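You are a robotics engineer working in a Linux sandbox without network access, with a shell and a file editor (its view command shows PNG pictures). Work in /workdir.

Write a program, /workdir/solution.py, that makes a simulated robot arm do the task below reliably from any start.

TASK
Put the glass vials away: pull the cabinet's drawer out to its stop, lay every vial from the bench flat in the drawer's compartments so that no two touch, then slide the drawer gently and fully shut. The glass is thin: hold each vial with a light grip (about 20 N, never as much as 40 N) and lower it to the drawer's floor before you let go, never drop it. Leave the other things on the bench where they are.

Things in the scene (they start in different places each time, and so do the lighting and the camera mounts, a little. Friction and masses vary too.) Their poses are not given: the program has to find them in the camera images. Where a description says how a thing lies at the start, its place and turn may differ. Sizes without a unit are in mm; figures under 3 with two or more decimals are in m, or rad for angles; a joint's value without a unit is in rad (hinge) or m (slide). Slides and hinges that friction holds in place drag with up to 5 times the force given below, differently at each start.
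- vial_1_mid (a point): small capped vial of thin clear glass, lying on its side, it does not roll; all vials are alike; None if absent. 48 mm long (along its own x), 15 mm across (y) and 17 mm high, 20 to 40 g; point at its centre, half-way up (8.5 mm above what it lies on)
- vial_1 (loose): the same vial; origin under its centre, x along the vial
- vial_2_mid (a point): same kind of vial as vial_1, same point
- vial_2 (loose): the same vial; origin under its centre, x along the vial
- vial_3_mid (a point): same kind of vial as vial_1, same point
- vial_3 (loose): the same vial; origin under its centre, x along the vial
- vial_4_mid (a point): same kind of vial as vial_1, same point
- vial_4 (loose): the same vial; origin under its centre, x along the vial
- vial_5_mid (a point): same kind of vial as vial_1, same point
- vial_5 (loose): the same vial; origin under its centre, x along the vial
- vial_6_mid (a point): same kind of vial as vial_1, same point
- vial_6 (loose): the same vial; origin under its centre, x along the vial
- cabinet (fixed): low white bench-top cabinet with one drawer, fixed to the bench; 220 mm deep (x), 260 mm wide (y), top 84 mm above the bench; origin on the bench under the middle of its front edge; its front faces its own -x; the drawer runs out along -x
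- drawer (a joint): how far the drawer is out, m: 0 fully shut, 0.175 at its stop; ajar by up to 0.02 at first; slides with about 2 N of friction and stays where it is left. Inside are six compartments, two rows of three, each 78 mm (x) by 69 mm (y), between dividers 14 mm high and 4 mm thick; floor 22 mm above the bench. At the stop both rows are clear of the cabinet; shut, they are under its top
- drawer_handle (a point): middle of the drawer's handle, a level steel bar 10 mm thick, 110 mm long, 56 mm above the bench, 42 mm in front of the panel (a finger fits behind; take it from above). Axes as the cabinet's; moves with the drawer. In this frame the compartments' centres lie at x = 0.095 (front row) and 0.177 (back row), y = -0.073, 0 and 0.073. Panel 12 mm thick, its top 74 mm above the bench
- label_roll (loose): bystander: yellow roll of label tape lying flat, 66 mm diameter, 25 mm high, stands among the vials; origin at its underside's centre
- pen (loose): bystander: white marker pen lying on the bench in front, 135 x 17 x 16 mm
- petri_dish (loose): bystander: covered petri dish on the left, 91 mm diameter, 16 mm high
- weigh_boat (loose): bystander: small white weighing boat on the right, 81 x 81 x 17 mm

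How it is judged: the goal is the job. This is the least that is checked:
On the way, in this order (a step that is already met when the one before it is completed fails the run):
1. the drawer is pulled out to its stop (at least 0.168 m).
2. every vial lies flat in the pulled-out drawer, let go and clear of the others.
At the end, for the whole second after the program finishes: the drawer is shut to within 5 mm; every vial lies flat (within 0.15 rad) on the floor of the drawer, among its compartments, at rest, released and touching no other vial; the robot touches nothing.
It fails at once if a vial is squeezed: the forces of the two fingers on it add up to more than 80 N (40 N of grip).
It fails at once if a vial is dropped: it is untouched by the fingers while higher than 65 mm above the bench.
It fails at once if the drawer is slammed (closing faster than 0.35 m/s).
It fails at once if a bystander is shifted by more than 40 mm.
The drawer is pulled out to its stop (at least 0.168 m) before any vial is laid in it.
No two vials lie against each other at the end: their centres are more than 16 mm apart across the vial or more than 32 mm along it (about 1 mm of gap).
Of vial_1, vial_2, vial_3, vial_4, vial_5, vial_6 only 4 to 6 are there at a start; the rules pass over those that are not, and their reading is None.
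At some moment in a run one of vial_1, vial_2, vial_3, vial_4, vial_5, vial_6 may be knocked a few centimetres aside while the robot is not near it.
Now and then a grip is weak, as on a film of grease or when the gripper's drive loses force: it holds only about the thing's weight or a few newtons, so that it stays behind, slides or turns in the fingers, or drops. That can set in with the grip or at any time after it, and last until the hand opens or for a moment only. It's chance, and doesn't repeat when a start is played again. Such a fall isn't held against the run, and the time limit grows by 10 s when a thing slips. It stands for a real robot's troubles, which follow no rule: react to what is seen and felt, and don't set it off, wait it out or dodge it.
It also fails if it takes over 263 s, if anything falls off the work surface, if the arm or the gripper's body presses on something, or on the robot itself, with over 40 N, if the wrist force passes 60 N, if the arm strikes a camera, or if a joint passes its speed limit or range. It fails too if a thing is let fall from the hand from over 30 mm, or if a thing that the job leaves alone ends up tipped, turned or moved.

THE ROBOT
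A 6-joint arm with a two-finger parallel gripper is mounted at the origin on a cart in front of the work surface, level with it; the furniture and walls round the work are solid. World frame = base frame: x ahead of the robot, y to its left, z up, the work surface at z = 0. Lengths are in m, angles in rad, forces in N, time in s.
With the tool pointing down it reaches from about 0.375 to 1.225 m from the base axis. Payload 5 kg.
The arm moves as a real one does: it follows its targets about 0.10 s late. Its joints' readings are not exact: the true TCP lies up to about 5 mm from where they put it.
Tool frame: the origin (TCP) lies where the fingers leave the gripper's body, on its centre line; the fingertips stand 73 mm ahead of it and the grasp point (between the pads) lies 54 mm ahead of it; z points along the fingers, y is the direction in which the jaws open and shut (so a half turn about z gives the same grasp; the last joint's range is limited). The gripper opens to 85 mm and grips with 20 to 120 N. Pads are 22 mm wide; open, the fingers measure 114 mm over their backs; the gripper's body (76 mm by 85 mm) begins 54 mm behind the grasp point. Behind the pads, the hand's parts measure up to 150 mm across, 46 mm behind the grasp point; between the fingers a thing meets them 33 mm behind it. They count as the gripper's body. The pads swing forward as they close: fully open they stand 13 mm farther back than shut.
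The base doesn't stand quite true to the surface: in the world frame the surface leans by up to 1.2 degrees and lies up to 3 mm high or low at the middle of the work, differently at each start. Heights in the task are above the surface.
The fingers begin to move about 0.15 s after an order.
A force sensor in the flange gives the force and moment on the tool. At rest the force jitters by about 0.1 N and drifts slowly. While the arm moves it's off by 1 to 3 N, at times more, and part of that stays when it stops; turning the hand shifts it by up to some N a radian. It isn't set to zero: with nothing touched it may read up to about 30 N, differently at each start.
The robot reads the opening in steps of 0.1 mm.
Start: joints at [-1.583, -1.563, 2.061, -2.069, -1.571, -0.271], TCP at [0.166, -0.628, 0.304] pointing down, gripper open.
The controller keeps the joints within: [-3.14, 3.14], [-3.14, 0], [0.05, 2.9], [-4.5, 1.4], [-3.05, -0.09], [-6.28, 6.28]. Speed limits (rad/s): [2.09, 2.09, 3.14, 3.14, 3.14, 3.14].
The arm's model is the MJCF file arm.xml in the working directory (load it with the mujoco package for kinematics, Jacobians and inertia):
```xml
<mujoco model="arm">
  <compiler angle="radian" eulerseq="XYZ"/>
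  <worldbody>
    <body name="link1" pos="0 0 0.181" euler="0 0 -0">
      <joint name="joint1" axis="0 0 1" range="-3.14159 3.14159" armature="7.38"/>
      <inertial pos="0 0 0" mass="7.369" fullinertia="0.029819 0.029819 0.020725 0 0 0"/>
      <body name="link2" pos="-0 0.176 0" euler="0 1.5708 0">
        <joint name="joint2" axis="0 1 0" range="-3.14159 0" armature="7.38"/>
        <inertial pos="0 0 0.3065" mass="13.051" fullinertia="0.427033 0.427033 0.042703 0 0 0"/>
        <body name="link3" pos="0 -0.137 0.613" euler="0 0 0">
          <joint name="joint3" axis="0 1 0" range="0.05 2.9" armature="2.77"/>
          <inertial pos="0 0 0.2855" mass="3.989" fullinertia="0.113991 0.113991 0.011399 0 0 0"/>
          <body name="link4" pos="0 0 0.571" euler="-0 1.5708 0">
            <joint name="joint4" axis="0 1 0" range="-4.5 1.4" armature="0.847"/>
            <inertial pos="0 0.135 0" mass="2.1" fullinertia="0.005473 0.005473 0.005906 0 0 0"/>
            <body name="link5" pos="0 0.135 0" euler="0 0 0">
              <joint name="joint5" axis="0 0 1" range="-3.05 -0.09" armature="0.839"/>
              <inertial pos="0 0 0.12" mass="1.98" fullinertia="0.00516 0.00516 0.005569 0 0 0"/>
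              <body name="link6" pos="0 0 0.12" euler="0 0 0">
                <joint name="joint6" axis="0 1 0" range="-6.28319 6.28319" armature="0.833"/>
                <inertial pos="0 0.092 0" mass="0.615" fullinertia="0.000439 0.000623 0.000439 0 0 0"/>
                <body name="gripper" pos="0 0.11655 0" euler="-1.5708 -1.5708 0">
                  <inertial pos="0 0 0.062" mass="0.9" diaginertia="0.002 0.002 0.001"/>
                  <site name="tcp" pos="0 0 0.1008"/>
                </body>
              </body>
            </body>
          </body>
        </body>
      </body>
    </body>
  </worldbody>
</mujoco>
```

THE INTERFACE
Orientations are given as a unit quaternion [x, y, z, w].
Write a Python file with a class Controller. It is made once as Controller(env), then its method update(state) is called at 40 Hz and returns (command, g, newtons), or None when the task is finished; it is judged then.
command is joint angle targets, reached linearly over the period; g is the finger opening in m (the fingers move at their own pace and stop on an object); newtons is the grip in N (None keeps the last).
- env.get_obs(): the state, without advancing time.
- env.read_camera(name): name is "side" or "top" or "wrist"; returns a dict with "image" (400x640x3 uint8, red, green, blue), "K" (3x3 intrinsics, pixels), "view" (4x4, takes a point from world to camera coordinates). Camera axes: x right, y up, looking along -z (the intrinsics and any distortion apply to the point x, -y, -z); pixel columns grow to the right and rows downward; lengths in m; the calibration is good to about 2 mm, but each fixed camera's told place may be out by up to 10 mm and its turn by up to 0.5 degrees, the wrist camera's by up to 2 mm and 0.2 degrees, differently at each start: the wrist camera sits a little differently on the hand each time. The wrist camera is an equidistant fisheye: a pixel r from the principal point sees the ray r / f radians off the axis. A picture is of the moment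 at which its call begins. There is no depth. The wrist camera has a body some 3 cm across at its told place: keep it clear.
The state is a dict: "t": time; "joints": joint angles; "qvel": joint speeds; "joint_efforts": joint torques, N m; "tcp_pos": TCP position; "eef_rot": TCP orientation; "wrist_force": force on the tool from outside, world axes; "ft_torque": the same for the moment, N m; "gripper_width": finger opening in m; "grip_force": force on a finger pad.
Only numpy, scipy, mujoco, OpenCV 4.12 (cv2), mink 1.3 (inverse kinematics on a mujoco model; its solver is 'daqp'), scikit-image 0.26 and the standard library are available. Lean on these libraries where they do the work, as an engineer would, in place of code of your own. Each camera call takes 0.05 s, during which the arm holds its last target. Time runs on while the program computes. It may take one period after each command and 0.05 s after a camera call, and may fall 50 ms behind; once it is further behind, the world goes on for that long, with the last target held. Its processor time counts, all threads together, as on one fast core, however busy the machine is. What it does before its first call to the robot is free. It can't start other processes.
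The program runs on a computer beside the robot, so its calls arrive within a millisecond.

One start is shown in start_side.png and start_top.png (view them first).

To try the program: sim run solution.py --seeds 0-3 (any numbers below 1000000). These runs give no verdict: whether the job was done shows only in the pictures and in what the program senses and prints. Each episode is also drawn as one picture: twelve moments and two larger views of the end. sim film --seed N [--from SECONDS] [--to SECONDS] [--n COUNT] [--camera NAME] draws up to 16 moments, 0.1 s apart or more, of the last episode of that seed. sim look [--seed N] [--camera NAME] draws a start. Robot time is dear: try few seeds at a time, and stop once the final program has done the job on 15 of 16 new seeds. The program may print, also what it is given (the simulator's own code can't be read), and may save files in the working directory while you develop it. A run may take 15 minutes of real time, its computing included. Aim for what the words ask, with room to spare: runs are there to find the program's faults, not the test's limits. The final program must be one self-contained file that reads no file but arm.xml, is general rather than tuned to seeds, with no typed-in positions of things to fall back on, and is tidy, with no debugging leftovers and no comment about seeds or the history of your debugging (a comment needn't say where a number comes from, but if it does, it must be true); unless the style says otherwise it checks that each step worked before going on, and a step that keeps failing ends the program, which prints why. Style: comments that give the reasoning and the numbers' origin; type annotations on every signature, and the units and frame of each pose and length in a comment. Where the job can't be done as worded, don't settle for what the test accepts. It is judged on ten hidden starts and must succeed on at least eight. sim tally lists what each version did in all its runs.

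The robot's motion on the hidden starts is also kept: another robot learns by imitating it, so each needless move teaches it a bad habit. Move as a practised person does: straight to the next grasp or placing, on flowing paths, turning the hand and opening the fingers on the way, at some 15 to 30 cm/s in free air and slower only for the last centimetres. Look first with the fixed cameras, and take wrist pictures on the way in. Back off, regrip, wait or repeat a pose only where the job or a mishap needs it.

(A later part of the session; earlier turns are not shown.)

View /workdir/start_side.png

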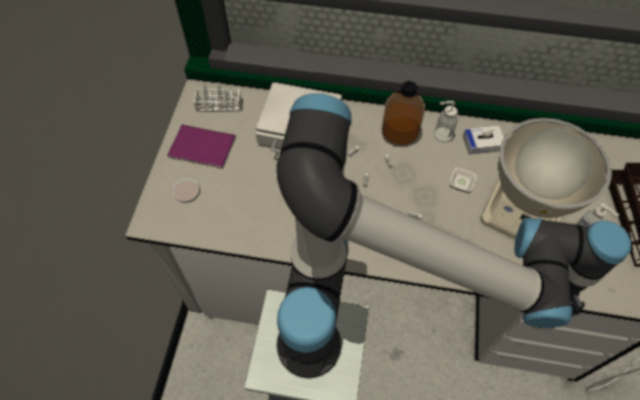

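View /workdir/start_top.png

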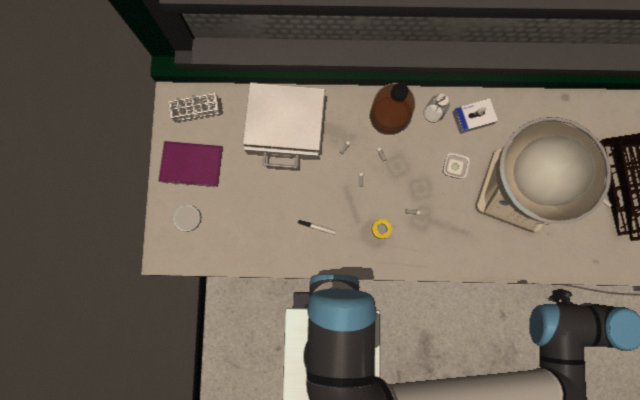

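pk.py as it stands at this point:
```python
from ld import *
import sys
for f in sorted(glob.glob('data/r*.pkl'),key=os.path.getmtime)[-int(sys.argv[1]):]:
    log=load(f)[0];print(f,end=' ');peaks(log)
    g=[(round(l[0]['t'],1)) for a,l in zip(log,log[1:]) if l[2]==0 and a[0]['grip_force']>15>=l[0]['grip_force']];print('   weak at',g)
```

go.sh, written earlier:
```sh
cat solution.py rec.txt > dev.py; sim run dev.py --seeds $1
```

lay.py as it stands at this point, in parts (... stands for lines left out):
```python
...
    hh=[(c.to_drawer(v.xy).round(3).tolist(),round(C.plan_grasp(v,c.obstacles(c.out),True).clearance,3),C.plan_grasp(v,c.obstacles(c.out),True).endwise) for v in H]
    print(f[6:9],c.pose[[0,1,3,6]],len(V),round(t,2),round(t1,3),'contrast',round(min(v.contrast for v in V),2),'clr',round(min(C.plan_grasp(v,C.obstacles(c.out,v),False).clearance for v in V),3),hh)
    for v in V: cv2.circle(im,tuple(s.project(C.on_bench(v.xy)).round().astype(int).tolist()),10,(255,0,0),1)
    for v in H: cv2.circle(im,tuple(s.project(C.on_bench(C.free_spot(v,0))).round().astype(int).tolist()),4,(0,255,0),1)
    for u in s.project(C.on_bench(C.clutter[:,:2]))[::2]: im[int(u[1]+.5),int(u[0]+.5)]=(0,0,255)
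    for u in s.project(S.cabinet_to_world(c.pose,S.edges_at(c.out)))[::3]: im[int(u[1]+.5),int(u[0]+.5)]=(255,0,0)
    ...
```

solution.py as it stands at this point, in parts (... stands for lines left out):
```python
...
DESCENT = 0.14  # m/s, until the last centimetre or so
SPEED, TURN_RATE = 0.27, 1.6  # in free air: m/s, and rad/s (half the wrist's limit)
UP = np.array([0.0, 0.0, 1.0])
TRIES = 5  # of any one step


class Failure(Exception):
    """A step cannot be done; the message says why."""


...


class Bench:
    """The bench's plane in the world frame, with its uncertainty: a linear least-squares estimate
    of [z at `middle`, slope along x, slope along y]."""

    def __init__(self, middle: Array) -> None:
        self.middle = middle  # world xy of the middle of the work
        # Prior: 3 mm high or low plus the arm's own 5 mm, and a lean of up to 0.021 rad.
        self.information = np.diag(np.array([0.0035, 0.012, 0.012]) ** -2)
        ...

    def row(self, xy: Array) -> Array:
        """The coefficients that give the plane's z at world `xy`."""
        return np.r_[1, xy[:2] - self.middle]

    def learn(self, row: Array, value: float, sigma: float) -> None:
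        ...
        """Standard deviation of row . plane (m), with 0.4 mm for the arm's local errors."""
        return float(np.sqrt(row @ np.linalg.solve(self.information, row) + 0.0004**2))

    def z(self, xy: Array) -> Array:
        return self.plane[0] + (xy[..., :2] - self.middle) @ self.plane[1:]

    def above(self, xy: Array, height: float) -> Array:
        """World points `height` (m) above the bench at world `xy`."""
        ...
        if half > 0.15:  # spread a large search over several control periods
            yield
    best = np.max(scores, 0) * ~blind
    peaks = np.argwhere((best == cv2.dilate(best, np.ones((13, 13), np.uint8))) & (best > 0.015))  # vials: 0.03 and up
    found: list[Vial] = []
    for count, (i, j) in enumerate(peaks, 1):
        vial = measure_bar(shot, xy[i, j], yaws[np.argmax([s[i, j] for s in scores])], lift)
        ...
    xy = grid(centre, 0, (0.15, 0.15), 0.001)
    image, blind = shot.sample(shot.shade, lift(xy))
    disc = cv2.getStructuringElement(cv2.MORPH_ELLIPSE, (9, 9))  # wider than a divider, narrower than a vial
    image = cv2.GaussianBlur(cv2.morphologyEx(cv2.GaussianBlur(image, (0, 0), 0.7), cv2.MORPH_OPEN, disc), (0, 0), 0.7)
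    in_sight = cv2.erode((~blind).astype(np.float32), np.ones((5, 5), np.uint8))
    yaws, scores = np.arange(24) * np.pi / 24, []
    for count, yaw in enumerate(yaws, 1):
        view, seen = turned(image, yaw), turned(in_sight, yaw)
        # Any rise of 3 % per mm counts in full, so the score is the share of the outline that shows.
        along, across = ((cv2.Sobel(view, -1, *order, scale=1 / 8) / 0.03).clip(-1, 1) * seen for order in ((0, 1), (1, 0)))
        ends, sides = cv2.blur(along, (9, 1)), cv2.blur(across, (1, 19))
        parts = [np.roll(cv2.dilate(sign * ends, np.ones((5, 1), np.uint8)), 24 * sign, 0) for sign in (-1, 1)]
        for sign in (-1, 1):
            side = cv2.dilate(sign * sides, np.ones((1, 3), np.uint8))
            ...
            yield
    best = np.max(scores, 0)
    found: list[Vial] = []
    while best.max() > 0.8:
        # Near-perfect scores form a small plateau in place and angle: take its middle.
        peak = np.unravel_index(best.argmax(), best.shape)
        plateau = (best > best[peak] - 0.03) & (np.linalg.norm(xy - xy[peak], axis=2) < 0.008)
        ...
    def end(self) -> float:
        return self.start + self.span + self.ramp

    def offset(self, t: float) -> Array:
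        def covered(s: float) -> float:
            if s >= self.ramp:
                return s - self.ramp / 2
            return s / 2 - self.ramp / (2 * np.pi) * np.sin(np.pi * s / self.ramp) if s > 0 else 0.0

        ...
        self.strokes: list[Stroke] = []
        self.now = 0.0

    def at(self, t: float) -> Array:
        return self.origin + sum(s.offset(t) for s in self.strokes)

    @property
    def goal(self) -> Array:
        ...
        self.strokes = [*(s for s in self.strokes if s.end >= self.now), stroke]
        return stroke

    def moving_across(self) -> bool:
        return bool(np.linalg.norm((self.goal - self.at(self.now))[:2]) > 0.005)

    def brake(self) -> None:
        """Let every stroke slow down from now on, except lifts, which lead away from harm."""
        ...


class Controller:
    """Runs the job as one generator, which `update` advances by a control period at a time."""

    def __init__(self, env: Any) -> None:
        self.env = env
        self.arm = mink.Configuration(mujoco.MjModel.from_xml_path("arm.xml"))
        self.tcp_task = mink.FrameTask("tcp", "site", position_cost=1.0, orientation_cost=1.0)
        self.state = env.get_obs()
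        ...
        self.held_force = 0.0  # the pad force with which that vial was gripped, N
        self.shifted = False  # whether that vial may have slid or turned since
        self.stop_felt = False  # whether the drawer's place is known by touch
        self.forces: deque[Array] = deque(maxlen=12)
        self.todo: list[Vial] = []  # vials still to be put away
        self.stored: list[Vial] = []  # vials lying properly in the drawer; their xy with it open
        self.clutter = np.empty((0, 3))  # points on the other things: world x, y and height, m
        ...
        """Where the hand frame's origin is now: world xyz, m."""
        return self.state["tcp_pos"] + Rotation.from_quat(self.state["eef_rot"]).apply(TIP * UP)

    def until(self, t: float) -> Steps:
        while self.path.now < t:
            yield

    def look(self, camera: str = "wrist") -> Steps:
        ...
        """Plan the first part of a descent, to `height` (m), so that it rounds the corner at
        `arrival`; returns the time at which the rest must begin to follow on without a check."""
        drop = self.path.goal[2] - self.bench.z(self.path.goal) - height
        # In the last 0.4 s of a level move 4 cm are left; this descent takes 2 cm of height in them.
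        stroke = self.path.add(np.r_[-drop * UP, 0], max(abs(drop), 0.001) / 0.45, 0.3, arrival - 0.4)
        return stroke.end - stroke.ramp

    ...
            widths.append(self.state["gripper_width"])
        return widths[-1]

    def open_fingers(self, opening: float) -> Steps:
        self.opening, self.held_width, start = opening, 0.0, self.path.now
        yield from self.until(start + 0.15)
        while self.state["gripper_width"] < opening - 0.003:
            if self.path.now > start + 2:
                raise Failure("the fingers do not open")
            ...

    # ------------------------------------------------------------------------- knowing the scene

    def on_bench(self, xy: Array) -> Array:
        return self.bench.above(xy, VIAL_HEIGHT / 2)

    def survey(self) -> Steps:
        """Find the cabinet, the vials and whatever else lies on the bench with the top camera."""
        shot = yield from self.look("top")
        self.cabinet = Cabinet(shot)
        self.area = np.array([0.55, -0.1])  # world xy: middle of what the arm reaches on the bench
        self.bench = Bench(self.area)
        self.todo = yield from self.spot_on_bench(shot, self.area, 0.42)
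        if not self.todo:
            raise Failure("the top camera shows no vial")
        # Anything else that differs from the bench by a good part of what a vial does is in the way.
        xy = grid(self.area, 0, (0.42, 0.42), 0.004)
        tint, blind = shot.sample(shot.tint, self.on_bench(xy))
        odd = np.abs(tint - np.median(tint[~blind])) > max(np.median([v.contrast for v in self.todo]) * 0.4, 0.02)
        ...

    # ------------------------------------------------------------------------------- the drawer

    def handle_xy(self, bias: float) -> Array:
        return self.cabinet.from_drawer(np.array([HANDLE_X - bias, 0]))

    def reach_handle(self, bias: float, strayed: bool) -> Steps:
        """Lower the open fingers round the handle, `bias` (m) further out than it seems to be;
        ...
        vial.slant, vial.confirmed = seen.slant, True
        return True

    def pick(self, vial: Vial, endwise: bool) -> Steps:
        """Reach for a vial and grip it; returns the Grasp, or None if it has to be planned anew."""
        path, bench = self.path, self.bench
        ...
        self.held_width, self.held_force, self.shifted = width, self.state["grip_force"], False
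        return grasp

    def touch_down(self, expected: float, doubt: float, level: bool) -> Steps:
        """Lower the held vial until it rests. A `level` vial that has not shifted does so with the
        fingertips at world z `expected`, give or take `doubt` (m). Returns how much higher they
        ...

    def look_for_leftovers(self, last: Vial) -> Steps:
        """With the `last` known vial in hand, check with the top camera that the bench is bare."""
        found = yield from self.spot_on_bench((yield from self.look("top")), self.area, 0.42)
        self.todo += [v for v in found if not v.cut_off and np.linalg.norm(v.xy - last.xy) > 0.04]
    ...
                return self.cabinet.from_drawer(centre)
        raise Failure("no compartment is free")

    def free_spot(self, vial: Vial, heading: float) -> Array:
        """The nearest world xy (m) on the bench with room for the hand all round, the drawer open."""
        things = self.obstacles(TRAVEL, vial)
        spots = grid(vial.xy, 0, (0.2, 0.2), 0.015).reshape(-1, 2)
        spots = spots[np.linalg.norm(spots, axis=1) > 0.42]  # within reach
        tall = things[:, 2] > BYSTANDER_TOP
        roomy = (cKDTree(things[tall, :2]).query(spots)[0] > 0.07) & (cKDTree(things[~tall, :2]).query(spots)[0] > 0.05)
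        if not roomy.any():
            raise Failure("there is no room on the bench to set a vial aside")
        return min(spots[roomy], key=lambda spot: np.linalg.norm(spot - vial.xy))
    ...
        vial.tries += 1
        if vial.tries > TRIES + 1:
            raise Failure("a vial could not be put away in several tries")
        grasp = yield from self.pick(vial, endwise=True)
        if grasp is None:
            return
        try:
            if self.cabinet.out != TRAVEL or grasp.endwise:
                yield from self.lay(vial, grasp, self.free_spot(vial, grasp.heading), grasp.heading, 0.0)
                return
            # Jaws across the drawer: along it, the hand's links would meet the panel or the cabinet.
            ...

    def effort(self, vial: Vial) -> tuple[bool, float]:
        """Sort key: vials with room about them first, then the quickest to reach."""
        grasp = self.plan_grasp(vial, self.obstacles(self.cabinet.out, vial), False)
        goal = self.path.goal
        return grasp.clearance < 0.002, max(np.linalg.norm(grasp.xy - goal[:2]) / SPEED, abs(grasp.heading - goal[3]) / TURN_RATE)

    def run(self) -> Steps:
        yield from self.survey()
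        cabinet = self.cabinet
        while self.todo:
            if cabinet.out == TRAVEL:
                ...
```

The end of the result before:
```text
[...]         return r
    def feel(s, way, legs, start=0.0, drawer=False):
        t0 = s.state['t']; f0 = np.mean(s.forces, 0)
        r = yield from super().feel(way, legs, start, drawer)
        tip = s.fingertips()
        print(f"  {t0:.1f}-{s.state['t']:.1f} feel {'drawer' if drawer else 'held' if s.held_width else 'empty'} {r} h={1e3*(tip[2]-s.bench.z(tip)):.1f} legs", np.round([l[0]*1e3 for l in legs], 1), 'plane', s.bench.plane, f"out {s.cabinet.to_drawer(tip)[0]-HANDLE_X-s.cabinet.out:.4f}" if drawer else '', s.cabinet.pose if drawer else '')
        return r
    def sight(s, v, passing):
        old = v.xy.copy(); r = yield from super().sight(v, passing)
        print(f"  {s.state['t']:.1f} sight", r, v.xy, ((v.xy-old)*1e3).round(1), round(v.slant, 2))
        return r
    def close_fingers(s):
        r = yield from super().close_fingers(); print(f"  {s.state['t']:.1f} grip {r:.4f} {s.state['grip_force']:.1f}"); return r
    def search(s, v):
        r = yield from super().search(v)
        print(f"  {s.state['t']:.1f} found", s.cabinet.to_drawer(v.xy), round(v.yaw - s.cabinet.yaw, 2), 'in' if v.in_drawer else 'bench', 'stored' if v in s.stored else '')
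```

```bash
cd /workdir && cp solution.py bak3.py && cat > ed.py <<'EOF'
s = open('solution.py').read()
def rep(a, b, n=1):
    global s
    assert s.count(a) == n, (s.count(a), a)
    s = s.replace(a, b)

rep('''TRIES = 5  # of any one step
''', '''TRIES = 5  # of any one step
# The square of bench that is searched for vials (world xy of its middle, half its side): all that
# lies ahead of the robot, from inside the arm's least reach to behind the cabinet.
WORK_MIDDLE, WORK_HALF = np.array([0.55, -0.1]), 0.42
''')
rep('''        self.area = np.array([0.55, -0.1])  # world xy: middle of what the arm reaches on the bench
        self.bench = Bench(self.area)
''', '')
s = s.replace('self.area, 0.42)', 'WORK_MIDDLE, WORK_HALF)').replace('self.area, 0, (0.42, 0.42)', 'WORK_MIDDLE, 0, (WORK_HALF, WORK_HALF)').replace('self.area', 'WORK_MIDDLE')
rep('''    """The bench's plane in the world frame, with its uncertainty: a linear least-squares estimate
    of [z at `middle`, slope along x, slope along y]."""

    def __init__(self, middle: Array) -> None:
        self.middle = middle  # world xy of the middle of the work
''', '''    """The bench's plane in the world frame, with its uncertainty: a linear least-squares estimate
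    of [z at WORK_MIDDLE, slope along x, slope along y]."""

    def __init__(self) -> None:
''')
rep("np.r_[1, xy[:2] - self.middle]", "np.r_[1, xy[:2] - WORK_MIDDLE]")
rep('''    def z(self, xy: Array) -> Array:
        return self.plane[0] + (xy[..., :2] - self.middle)''', '''    def z(self, xy: Array) -> Array:
        """The bench's world z (m) at world `xy`."""
        return self.plane[0] + (xy[..., :2] - WORK_MIDDLE)''')
rep('''advances by a control period at a time."""

''', '''advances by a control period at a time."""

    cabinet: Cabinet  # set from the first picture

''')
rep('''        self.forces: deque[Array] = deque(maxlen=12)
''', '''        self.forces: deque[Array] = deque(maxlen=12)  # the latest wrist forces: world axes, N
        self.bench = Bench()
''')
rep('''    peaks = np.argwhere((best == cv2.dilate(best, np.ones((13, 13), np.uint8))) & (best > 0.015))  # vials: 0.03 and up
''', '''    # Vials were seen to score 0.03 and up; half that leaves a margin for poorer light.
    peaks = np.argwhere((best == cv2.dilate(best, np.ones((13, 13), np.uint8))) & (best > 0.015))
''')
rep('''    image = cv2.GaussianBlur(cv2.morphologyEx(cv2.GaussianBlur(image, (0, 0), 0.7), cv2.MORPH_OPEN, disc), (0, 0), 0.7)
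''', '''    image = cv2.morphologyEx(cv2.GaussianBlur(image, (0, 0), 0.7), cv2.MORPH_OPEN, disc)
    image = cv2.GaussianBlur(image, (0, 0), 0.7)
''')
rep('''        along, across = ((cv2.Sobel(view, -1, *order, scale=1 / 8) / 0.03).clip(-1, 1) * seen for order in ((0, 1), (1, 0)))
''', '''        along, across = ((cv2.Sobel(view, -1, *order, scale=1 / 8) / 0.03).clip(-1, 1) * seen
                         for order in ((0, 1), (1, 0)))
''')
rep('''    while best.max() > 0.8:
''', '''    while best.max() > 0.8:  # four fifths of an outline
''')

a = s.index('    def pick(self'); b = s.index('    def touch_down(')
s = s[:a] + '''    def approach(self, vial: Vial) -> Steps:
        """Fly to a vial, correcting the course from wrist pictures; returns the Grasp and the time
        (s) at which the descent is to go on. The vial's slant stays infinite if it was not seen."""
        vial.slant = np.inf
        grasp = self.plan_grasp(vial, self.obstacles(self.cabinet.out, vial), endwise=True)
        arrival = self.travel(grasp.xy, grasp.heading)
        go_on = None  # until the descent has begun
        # Pictures are due `lead` s before arrival. Two from afar catch a knock early; the third,
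        # from nearly above, sets the grasp. The last two are needed only after a late correction.
        for lead in (1.0, 0.55, 0.1, -0.1, -0.1):
            passing = lead > 0.1
            if passing and arrival - lead < self.path.now:
                continue
            if not passing and go_on is None and np.isfinite(vial.slant) and grasp.clearance > 0:
                go_on = self.sink(arrival, max(HOVER, grasp.height + 0.04))
            yield from self.until(arrival - lead)
            if not (yield from self.sight(vial, passing)):
                if not passing and vial.slant < 0.6:  # an earlier picture was steep enough to go by
                    break
                continue
            grasp = self.plan_grasp(vial, self.obstacles(self.cabinet.out, vial), endwise=True)
            self.opening = grasp.opening
            correction = self.steer(grasp.xy, grasp.heading)
            if np.linalg.norm(correction.delta[:2]) > 0.008 or abs(correction.delta[3]) > 0.25:
                arrival = max(arrival, correction.end)
            elif not passing:
                break
        return grasp, arrival - 0.1 if go_on is None else go_on

    def descend(self, grasp: Grasp, floor: float, start: float) -> Steps:
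        """From time `start` (s), lower the open fingers round a vial that lies `floor` (m) above
        the bench; returns whether the way was free."""
        path, bench = self.path, self.bench
        doubt = bench.doubt(bench.row(grasp.xy))
        gap = path.goal[2] - bench.z(grasp.xy)  # from the shut fingertips down to the bench
        # Creep from the height at which a touch becomes possible.
        slow = max(grasp.height + 0.002, floor + 3 * doubt + 0.001)
        if grasp.clearance <= 0.002:
            slow = floor + BYSTANDER_TOP + 0.003
        if doubt > 0.0017 and not grasp.endwise:
            # The bench's z here is too unsure for a 4 mm gap: feel for it, and the depth is certain.
            legs = [(gap - slow, DESCENT), (gap - floor + 0.012, CREEP)]
        else:
            legs = [(gap - max(slow, grasp.height + 0.002), DESCENT), (gap - grasp.height, 1.5 * CREEP)]
        if (yield from self.feel(-UP, legs, start)):
            # Open fingertips stand back: 13 mm at 85 mm, but on their arc under 1 mm at 32 mm.
            felt = self.fingertips()[2] + 0.013 * (grasp.opening / 0.085) ** 3 - floor
            if felt - bench.z(grasp.xy) > max(3.5 * doubt, 0.008):
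                return False
            bench.learn(bench.row(grasp.xy), felt, 0.0005)
            path.add(np.r_[(bench.z(grasp.xy) + grasp.height - path.goal[2]) * UP, 0], 0.03, 0.1)
            yield from self.until(path.now + 0.05)
        return True

    def pick(self, vial: Vial) -> Steps:
        """Reach for a vial and grip it; returns the Grasp, or None if it has to be planned anew."""
        grasp, go_on = yield from self.approach(vial)
        if not np.isfinite(vial.slant):
            print("A vial is not where it was; looking for it.")
            yield from self.search(vial)
            return None
        furniture = self.cabinet.obstacles(self.cabinet.out)
        if clearance(furniture, grasp.xy, grasp.heading, grasp.height, grasp.opening) < 0:
            return None
        if not (yield from self.descend(grasp, FLOOR if vial.in_drawer else 0.0, go_on)):
            print("The fingers met something on the way down; looking again.")
            return None
        width = yield from self.close_fingers()
        if width < 0.005 and grasp.height > DIVIDER_TOP:  # nothing stands that high: it lies flat after all
            self.store(vial)
            return None
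        expected = VIAL_LENGTH if grasp.endwise else VIAL_WIDTH
        if abs(width - expected) > 0.004 or self.state["grip_force"] < GRIP / 2:
            print("No proper grip on the vial; taking it anew.")
            yield from self.open_fingers(grasp.opening)
            return None
        self.held_width, self.held_force, self.shifted = width, self.state["grip_force"], False
        return grasp

''' + s[b:]
rep('self.pick(vial, endwise=True)', 'self.pick(vial)')
rep('def free_spot(self, vial: Vial, heading: float)', 'def free_spot(self, vial: Vial)')
rep('self.free_spot(vial, grasp.heading)', 'self.free_spot(vial)')
rep('''        roomy = (cKDTree(things[tall, :2]).query(spots)[0] > 0.07) & (cKDTree(things[~tall, :2]).query(spots)[0] > 0.05)
''', '''        to_tall, to_low = (cKDTree(things[kind, :2]).query(spots)[0] for kind in (tall, ~tall))
        roomy = (to_tall > 0.07) & (to_low > 0.05)  # for the hand's links, and for its fingers
''')
rep('''        goal = self.path.goal
        return grasp.clearance < 0.002, max(np.linalg.norm(grasp.xy - goal[:2]) / SPEED, abs(grasp.heading - goal[3]) / TURN_RATE)
''', '''        distance, turn = np.linalg.norm(grasp.xy - self.path.goal[:2]), abs(grasp.heading - self.path.goal[3])
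        return grasp.clearance < 0.002, max(distance / SPEED, turn / TURN_RATE)
''')
rep('self.obstacles(self.cabinet.out, vial), False)', 'self.obstacles(self.cabinet.out, vial), endwise=False)')
rep('''        self.opening, self.held_width, start = opening, 0.0, self.path.now
''', '''        self.opening, self.held_width, start = opening, 0.0, self.path.now
        self.shifted = False
''')
rep('''    def open_fingers(self, opening: float) -> Steps:
''', '''    def open_fingers(self, opening: float) -> Steps:
        """Open to `opening` (m), and wait until the fingers are all but there."""
''')
rep('''    def until(self, t: float) -> Steps:
''', '''    def until(self, t: float) -> Steps:
        """Let the planned motion run until time `t` (s, on the path's clock)."""
''')
rep('''    def on_bench(self, xy: Array) -> Array:
''', '''    def on_bench(self, xy: Array) -> Array:
        """World xyz (m) of the centre of a vial that lies on the bench at world `xy`."""
''')
rep('''    def handle_xy(self, bias: float) -> Array:
''', '''    def handle_xy(self, bias: float) -> Array:
        """World xy (m) of the point `bias` (m) in front of the handle's middle."""
''')
rep('''    def run(self) -> Steps:
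''', '''    def run(self) -> Steps:
        """The whole job."""
''')
rep('''    def moving_across(self) -> bool:
''', '''    def moving_across(self) -> bool:
        """Whether more than 5 mm of level travel is still to come."""
''')
rep('''    def at(self, t: float) -> Array:
''', '''    def at(self, t: float) -> Array:
        """The hand's pose (world; m and rad) at time `t` (s)."""
''')
rep('''    def offset(self, t: float) -> Array:
''', '''    def offset(self, t: float) -> Array:
        """The part of `delta` that is covered by time `t` (s)."""

''')
rep('''        # In the last 0.4 s of a level move 4 cm are left; this descent takes 2 cm of height in them.
''', '''        # It begins 0.4 s before arrival, when about 4 cm of the level move are left.
''')
open('solution.py', 'w').write(s)
EOF
python ed.py && awk 'length>120{print FILENAME": "FNR": "length}' solution.py; python -m pyflakes solution.py 2>&1 | head; sed -i 's/C.free_spot(v,0)/C.free_spot(v)/; s/C.free_spot(v, 0)/C.free_spot(v)/' lay.py; sh go.sh 200-201 2>&1 | grep -v sight
```

```text
seed 200: ran (59.9 s)
  peaks (forces smoothed over 0.04 s; joint_speed as a share of its limit): {'wrist_N': 16.53, 'joint_speed': 0.46}
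  printed:
    data/r26501_838.pkl
      4.5-5.0 feel empty False h=44.5 legs [41.7] plane [0.0013 0.0016 0.0038]  
      5.5 grip 0.0091 26.8
      5.5-8.7 feel drawer True h=37.2 legs [157.2 172.2] plane [0.0013 0.0016 0.0038] out -0.1761 [ 0.6573  0.1545 -0.0016 -0.0711  0.022  -0.0033  0.0108]
      10.7-13.1 feel empty True h=0.6 legs [51.9 72. ] plane [0.0007 0.0146 0.0012]  
      13.5 grip 0.0143 25.1
      15.4-17.8 feel held True h=25.8 legs [22.5 28.6 59. ] plane [ 0.0021  0.0139 -0.0019]  
      20.7-21.9 feel empty False h=4.3 legs [54. 56.] plane [ 0.0021  0.0138 -0.0025]  
      22.2 grip 0.0143 24.2
      24.8-26.6 feel held True h=26.4 legs [25.4 31.  58.9] plane [ 0.0021  0.0138 -0.0025]  
      29.6-30.7 feel empty False h=4.3 legs [54. 56.] plane [ 0.0021  0.0138 -0.0019]  
      31.0 grip 0.0143 23.9
      33.5-35.0 feel held True h=26.3 legs [26.8 32.2 58.9] plane [ 0.0021  0.0138 -0.0019]  
      37.6-38.8 feel empty False h=4.2 legs [54. 56.] plane [ 0.0021  0.014  -0.0018]  
      39.1 grip 0.0143 24.3
      41.6-43.5 feel held True h=25.5 legs [25.8 31.3 58.9] plane [ 0.0021  0.014  -0.0018]  
      46.5-47.7 feel empty False h=4.2 legs [54. 56.] plane [ 0.0021  0.0159 -0.0026]  
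      48.0 grip 0.0143 23.8
      50.7-52.2 feel held True h=26.2 legs [26.7 32.1 58.9] plane [ 0.0021  0.0159 -0.0026]  
      53.9-54.7 feel empty False h=43.2 legs [60.] plane [ 0.0022  0.0162 -0.0026]  
      55.1 grip 0.0091 26.9
      55.1-57.5 feel drawer True h=40.2 legs [170.1 181.1] plane [ 0.0022  0.0162 -0.0026] out 0.0005 [ 0.656   0.1515 -0.0016 -0.0711  0.022  -0.0033  0.1731]
    Done: 5 vials are in the drawer, and it is shut.
seed 201: ran (66.93 s)
  peaks (forces smoothed over 0.04 s; joint_speed as a share of its limit): {'wrist_N': 15.41, 'joint_speed': 0.55}
  printed:
    data/r26501_837.pkl
      4.7-5.3 feel empty False h=44.7 legs [44.9] plane [-0.0005 -0.0006 -0.0014]  
      5.7 grip 0.0091 25.5
      5.7-8.7 feel drawer True h=38.4 legs [155.1 170.1] plane [-0.0005 -0.0006 -0.0014] out -0.1751 [ 0.6601  0.1657 -0.0055  0.0361  0.0109  0.013   0.0129]
      10.7-14.3 feel empty True h=-4.4 legs [50.8 72. ] plane [-0.0009  0.0071 -0.0025]  
      14.8 grip 0.0143 25.9
      17.0-19.0 feel held True h=27.5 legs [22.4 28.5 59.1] plane [-0.0042  0.0095  0.0056]  
      21.1-22.2 feel empty False h=4.3 legs [53.9 55.9] plane [-0.0043  0.0092  0.01  ]  
      22.6 grip 0.0143 23.6
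      24.8-26.3 feel held True h=26.6 legs [26.3 31.7 58.9] plane [-0.0043  0.0092  0.01  ]  
      28.9-30.1 feel empty False h=4.2 legs [54. 56.] plane [-0.0044  0.008   0.0113]  
      30.4 grip 0.0143 24.0
      32.5-34.1 feel held True h=26.2 legs [26.1 31.6 58.9] plane [-0.0044  0.008   0.0113]  
      36.5-37.7 feel empty False h=4.3 legs [54. 56.] plane [-0.0045  0.0077  0.0114]  
      38.0 grip 0.0143 23.8
      40.4-42.1 feel held True h=26.1 legs [26.1 31.6 58.9] plane [-0.0045  0.0077  0.0114]  
      45.0-46.1 feel empty False h=4.3 legs [54. 56.] plane [-0.0045  0.0078  0.0114]  
      46.5 grip 0.0143 23.7
      49.0-50.5 feel held True h=26.5 legs [26.6 32.  58.9] plane [-0.0045  0.0078  0.0114]  
      53.4-54.6 feel empty False h=4.2 legs [54. 56.] plane [-0.0044  0.0085  0.0115]  
      55.0 grip 0.0143 23.7
      57.7-59.2 feel held True h=26.1 legs [27.1 32.4 58.9] plane [-0.0044  0.0085  0.0115]  
      61.0-61.8 feel empty False h=43.2 legs [60.] plane [-0.0044  0.0085  0.0115]  
      62.1 grip 0.0091 26.9
      62.1-64.5 feel drawer True h=40.0 legs [170.2 181.2] plane [-0.0044  0.0085  0.0115] out 0.0005 [ 0.6601  0.1627 -0.0055  0.0361  0.0109  0.013   0.1732]
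    Done: 6 vials are in the drawer, and it is shut.
seed 200 drawn, picture: /workdir/pics/film_22_200.png
seed 201 drawn, picture: /workdir/pics/film_22_201.png
2 run
```

View /workdir/pics/film_22_200.png

```bash
cd /workdir && python pk.py 2; cat lay.py; sim tally
```

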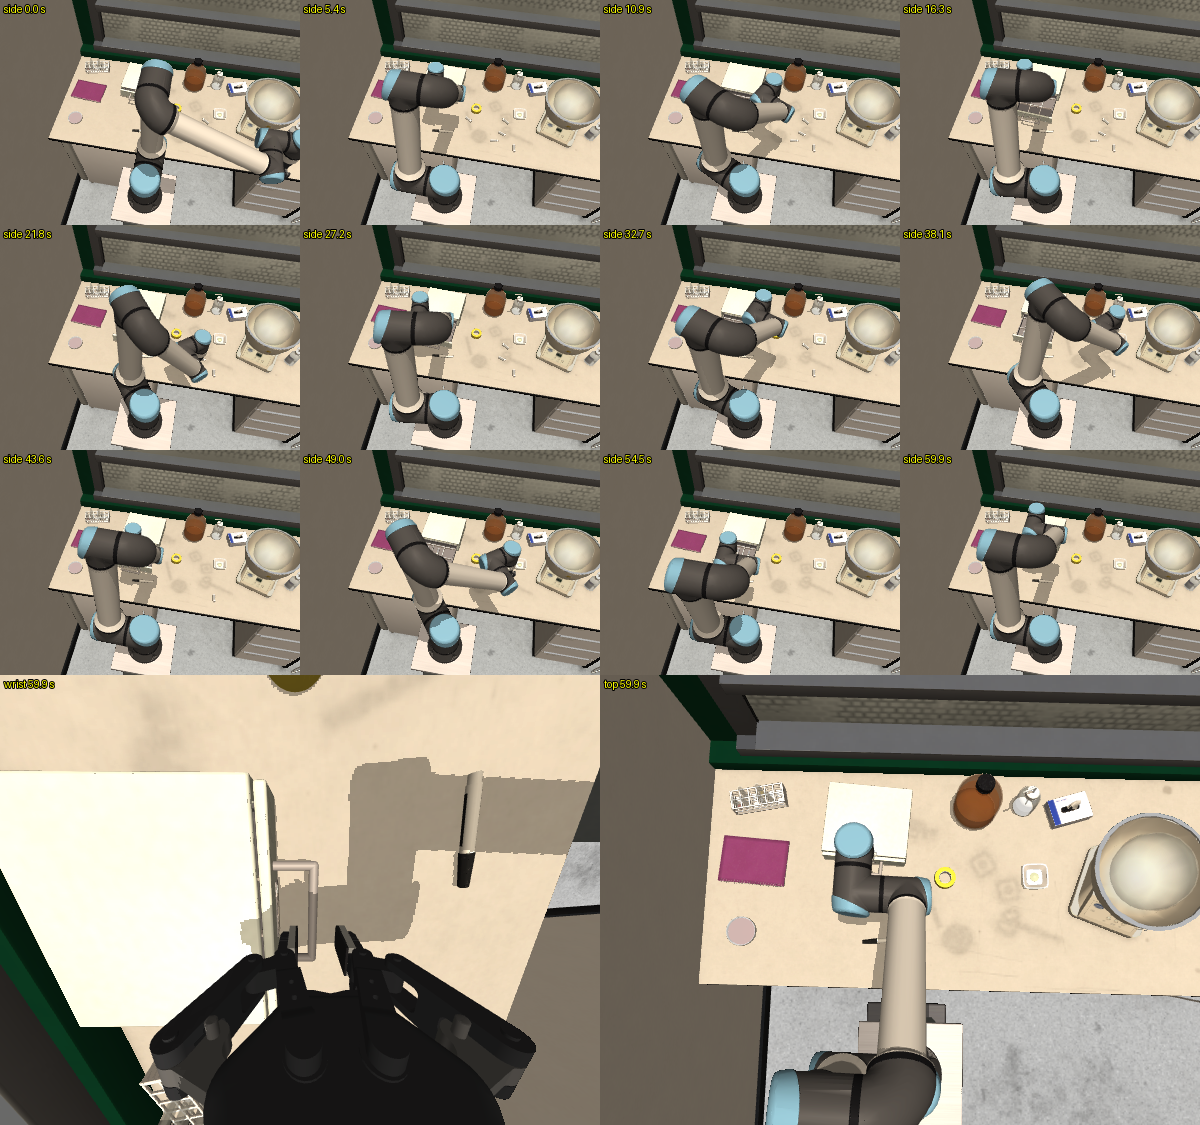

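```text
data/r26501_838.pkl peaks [(6.3, 14), (8.7, 21), (13.1, 11), (55.4, 11), (56.1, 10), (57.5, 19)] grip max 28.1 gaps []
   weak at []
data/r26501_837.pkl peaks [(5.6, 19), (6.7, 11), (8.7, 19), (14.3, 22), (62.4, 12), (62.9, 10), (64.5, 19)] grip max 28.0 gaps []
   weak at []
from ld import *
import solution as S, sys,time
def run(g):
    try:
        while 1: next(g)
    except StopIteration as e: return e.value
d=pickle.load(open('data/s3.pkl','rb'));ref=d['top']
class Env:
    def get_obs(s): return d['obs']
    def read_camera(s,n): return dict(ref,image=im)
th=[]
for f in sorted(glob.glob('looks/*.png')):
    im=cv2.imread(f)[...,::-1].copy();s=S.Shot(dict(ref,image=im),False)
    C=S.Controller(Env());t=time.time();run(C.survey());t=time.time()-t;c=C.cabinet;V=C.todo
    t1=time.time();H=[v for v in V if C.room(v,.175,False)<.004];t1=time.time()-t1
    hh=[(c.to_drawer(v.xy).round(3).tolist(),round(C.plan_grasp(v,c.obstacles(c.out),True).clearance,3),C.plan_grasp(v,c.obstacles(c.out),True).endwise) for v in H]
    print(f[6:9],c.pose[[0,1,3,6]],len(V),round(t,2),round(t1,3),'contrast',round(min(v.contrast for v in V),2),'clr',round(min(C.plan_grasp(v,C.obstacles(c.out,v),False).clearance for v in V),3),hh)
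    for v in V: cv2.circle(im,tuple(s.project(C.on_bench(v.xy)).round().astype(int).tolist()),10,(255,0,0),1)
    for v in H: cv2.circle(im,tuple(s.project(C.on_bench(C.free_spot(v))).round().astype(int).tolist()),4,(0,255,0),1)
    for u in s.project(C.on_bench(C.clutter[:,:2]))[::2]: im[int(u[1]+.5),int(u[0]+.5)]=(0,0,255)
    for u in s.project(S.cabinet_to_world(c.pose,S.edges_at(c.out)))[::3]: im[int(u[1]+.5),int(u[0]+.5)]=(255,0,0)
    th.append(im[75:275,200:480])
cv2.imwrite('pics/a.png',np.vstack([np.hstack(th[i:i+7]) for i in range(0,35,7)])[...,::-1])
version 1, probe0.py: 8 runs, on seeds 0-7; peak wrist force 0 N, highest fall 0 mm, largest shift of a thing to be left alone 0 mm
version 2, probe1.py: 2 runs, on seeds 1,5; peak wrist force 4 N, highest fall 0 mm, largest shift of a thing to be left alone 0 mm
version 3, dev.py: 1 runs, on seeds 1; peak wrist force 66 N, highest fall 0 mm, largest shift of a thing to be left alone 0 mm
version 4, dev.py: 1 runs, on seeds 1; peak wrist force 52 N, highest fall 0 mm, largest shift of a thing to be left alone 0 mm
version 5, dev.py: 1 runs, on seeds 1; peak wrist force 0 N, highest fall 0 mm, largest shift of a thing to be left alone 0 mm
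version 6, dev.py: 1 runs, on seeds 1; peak wrist force 23 N, highest fall 0 mm, largest shift of a thing to be left alone 0 mm
version 7, dev.py: 3 runs, on seeds 4-5,110; peak wrist force 23 N, highest fall 0 mm, largest shift of a thing to be left alone 0 mm
version 8, dev.py: 1 runs, on seeds 6; peak wrist force 14 N, highest fall 50 mm, largest shift of a thing to be left alone 0 mm
version 9, dev.py: 1 runs, on seeds 6; peak wrist force 15 N, highest fall 30 mm, largest shift of a thing to be left alone 0 mm
version 10, dev.py: 1 runs, on seeds 7; peak wrist force 14 N, highest fall 53 mm, largest shift of a thing to be left alone 0 mm
version 11, dev.py: 2 runs, on seeds 200-201; peak wrist force 16 N, highest fall 0 mm, largest shift of a thing to be left alone 0 mm
The program as it stands hasn't run.
```

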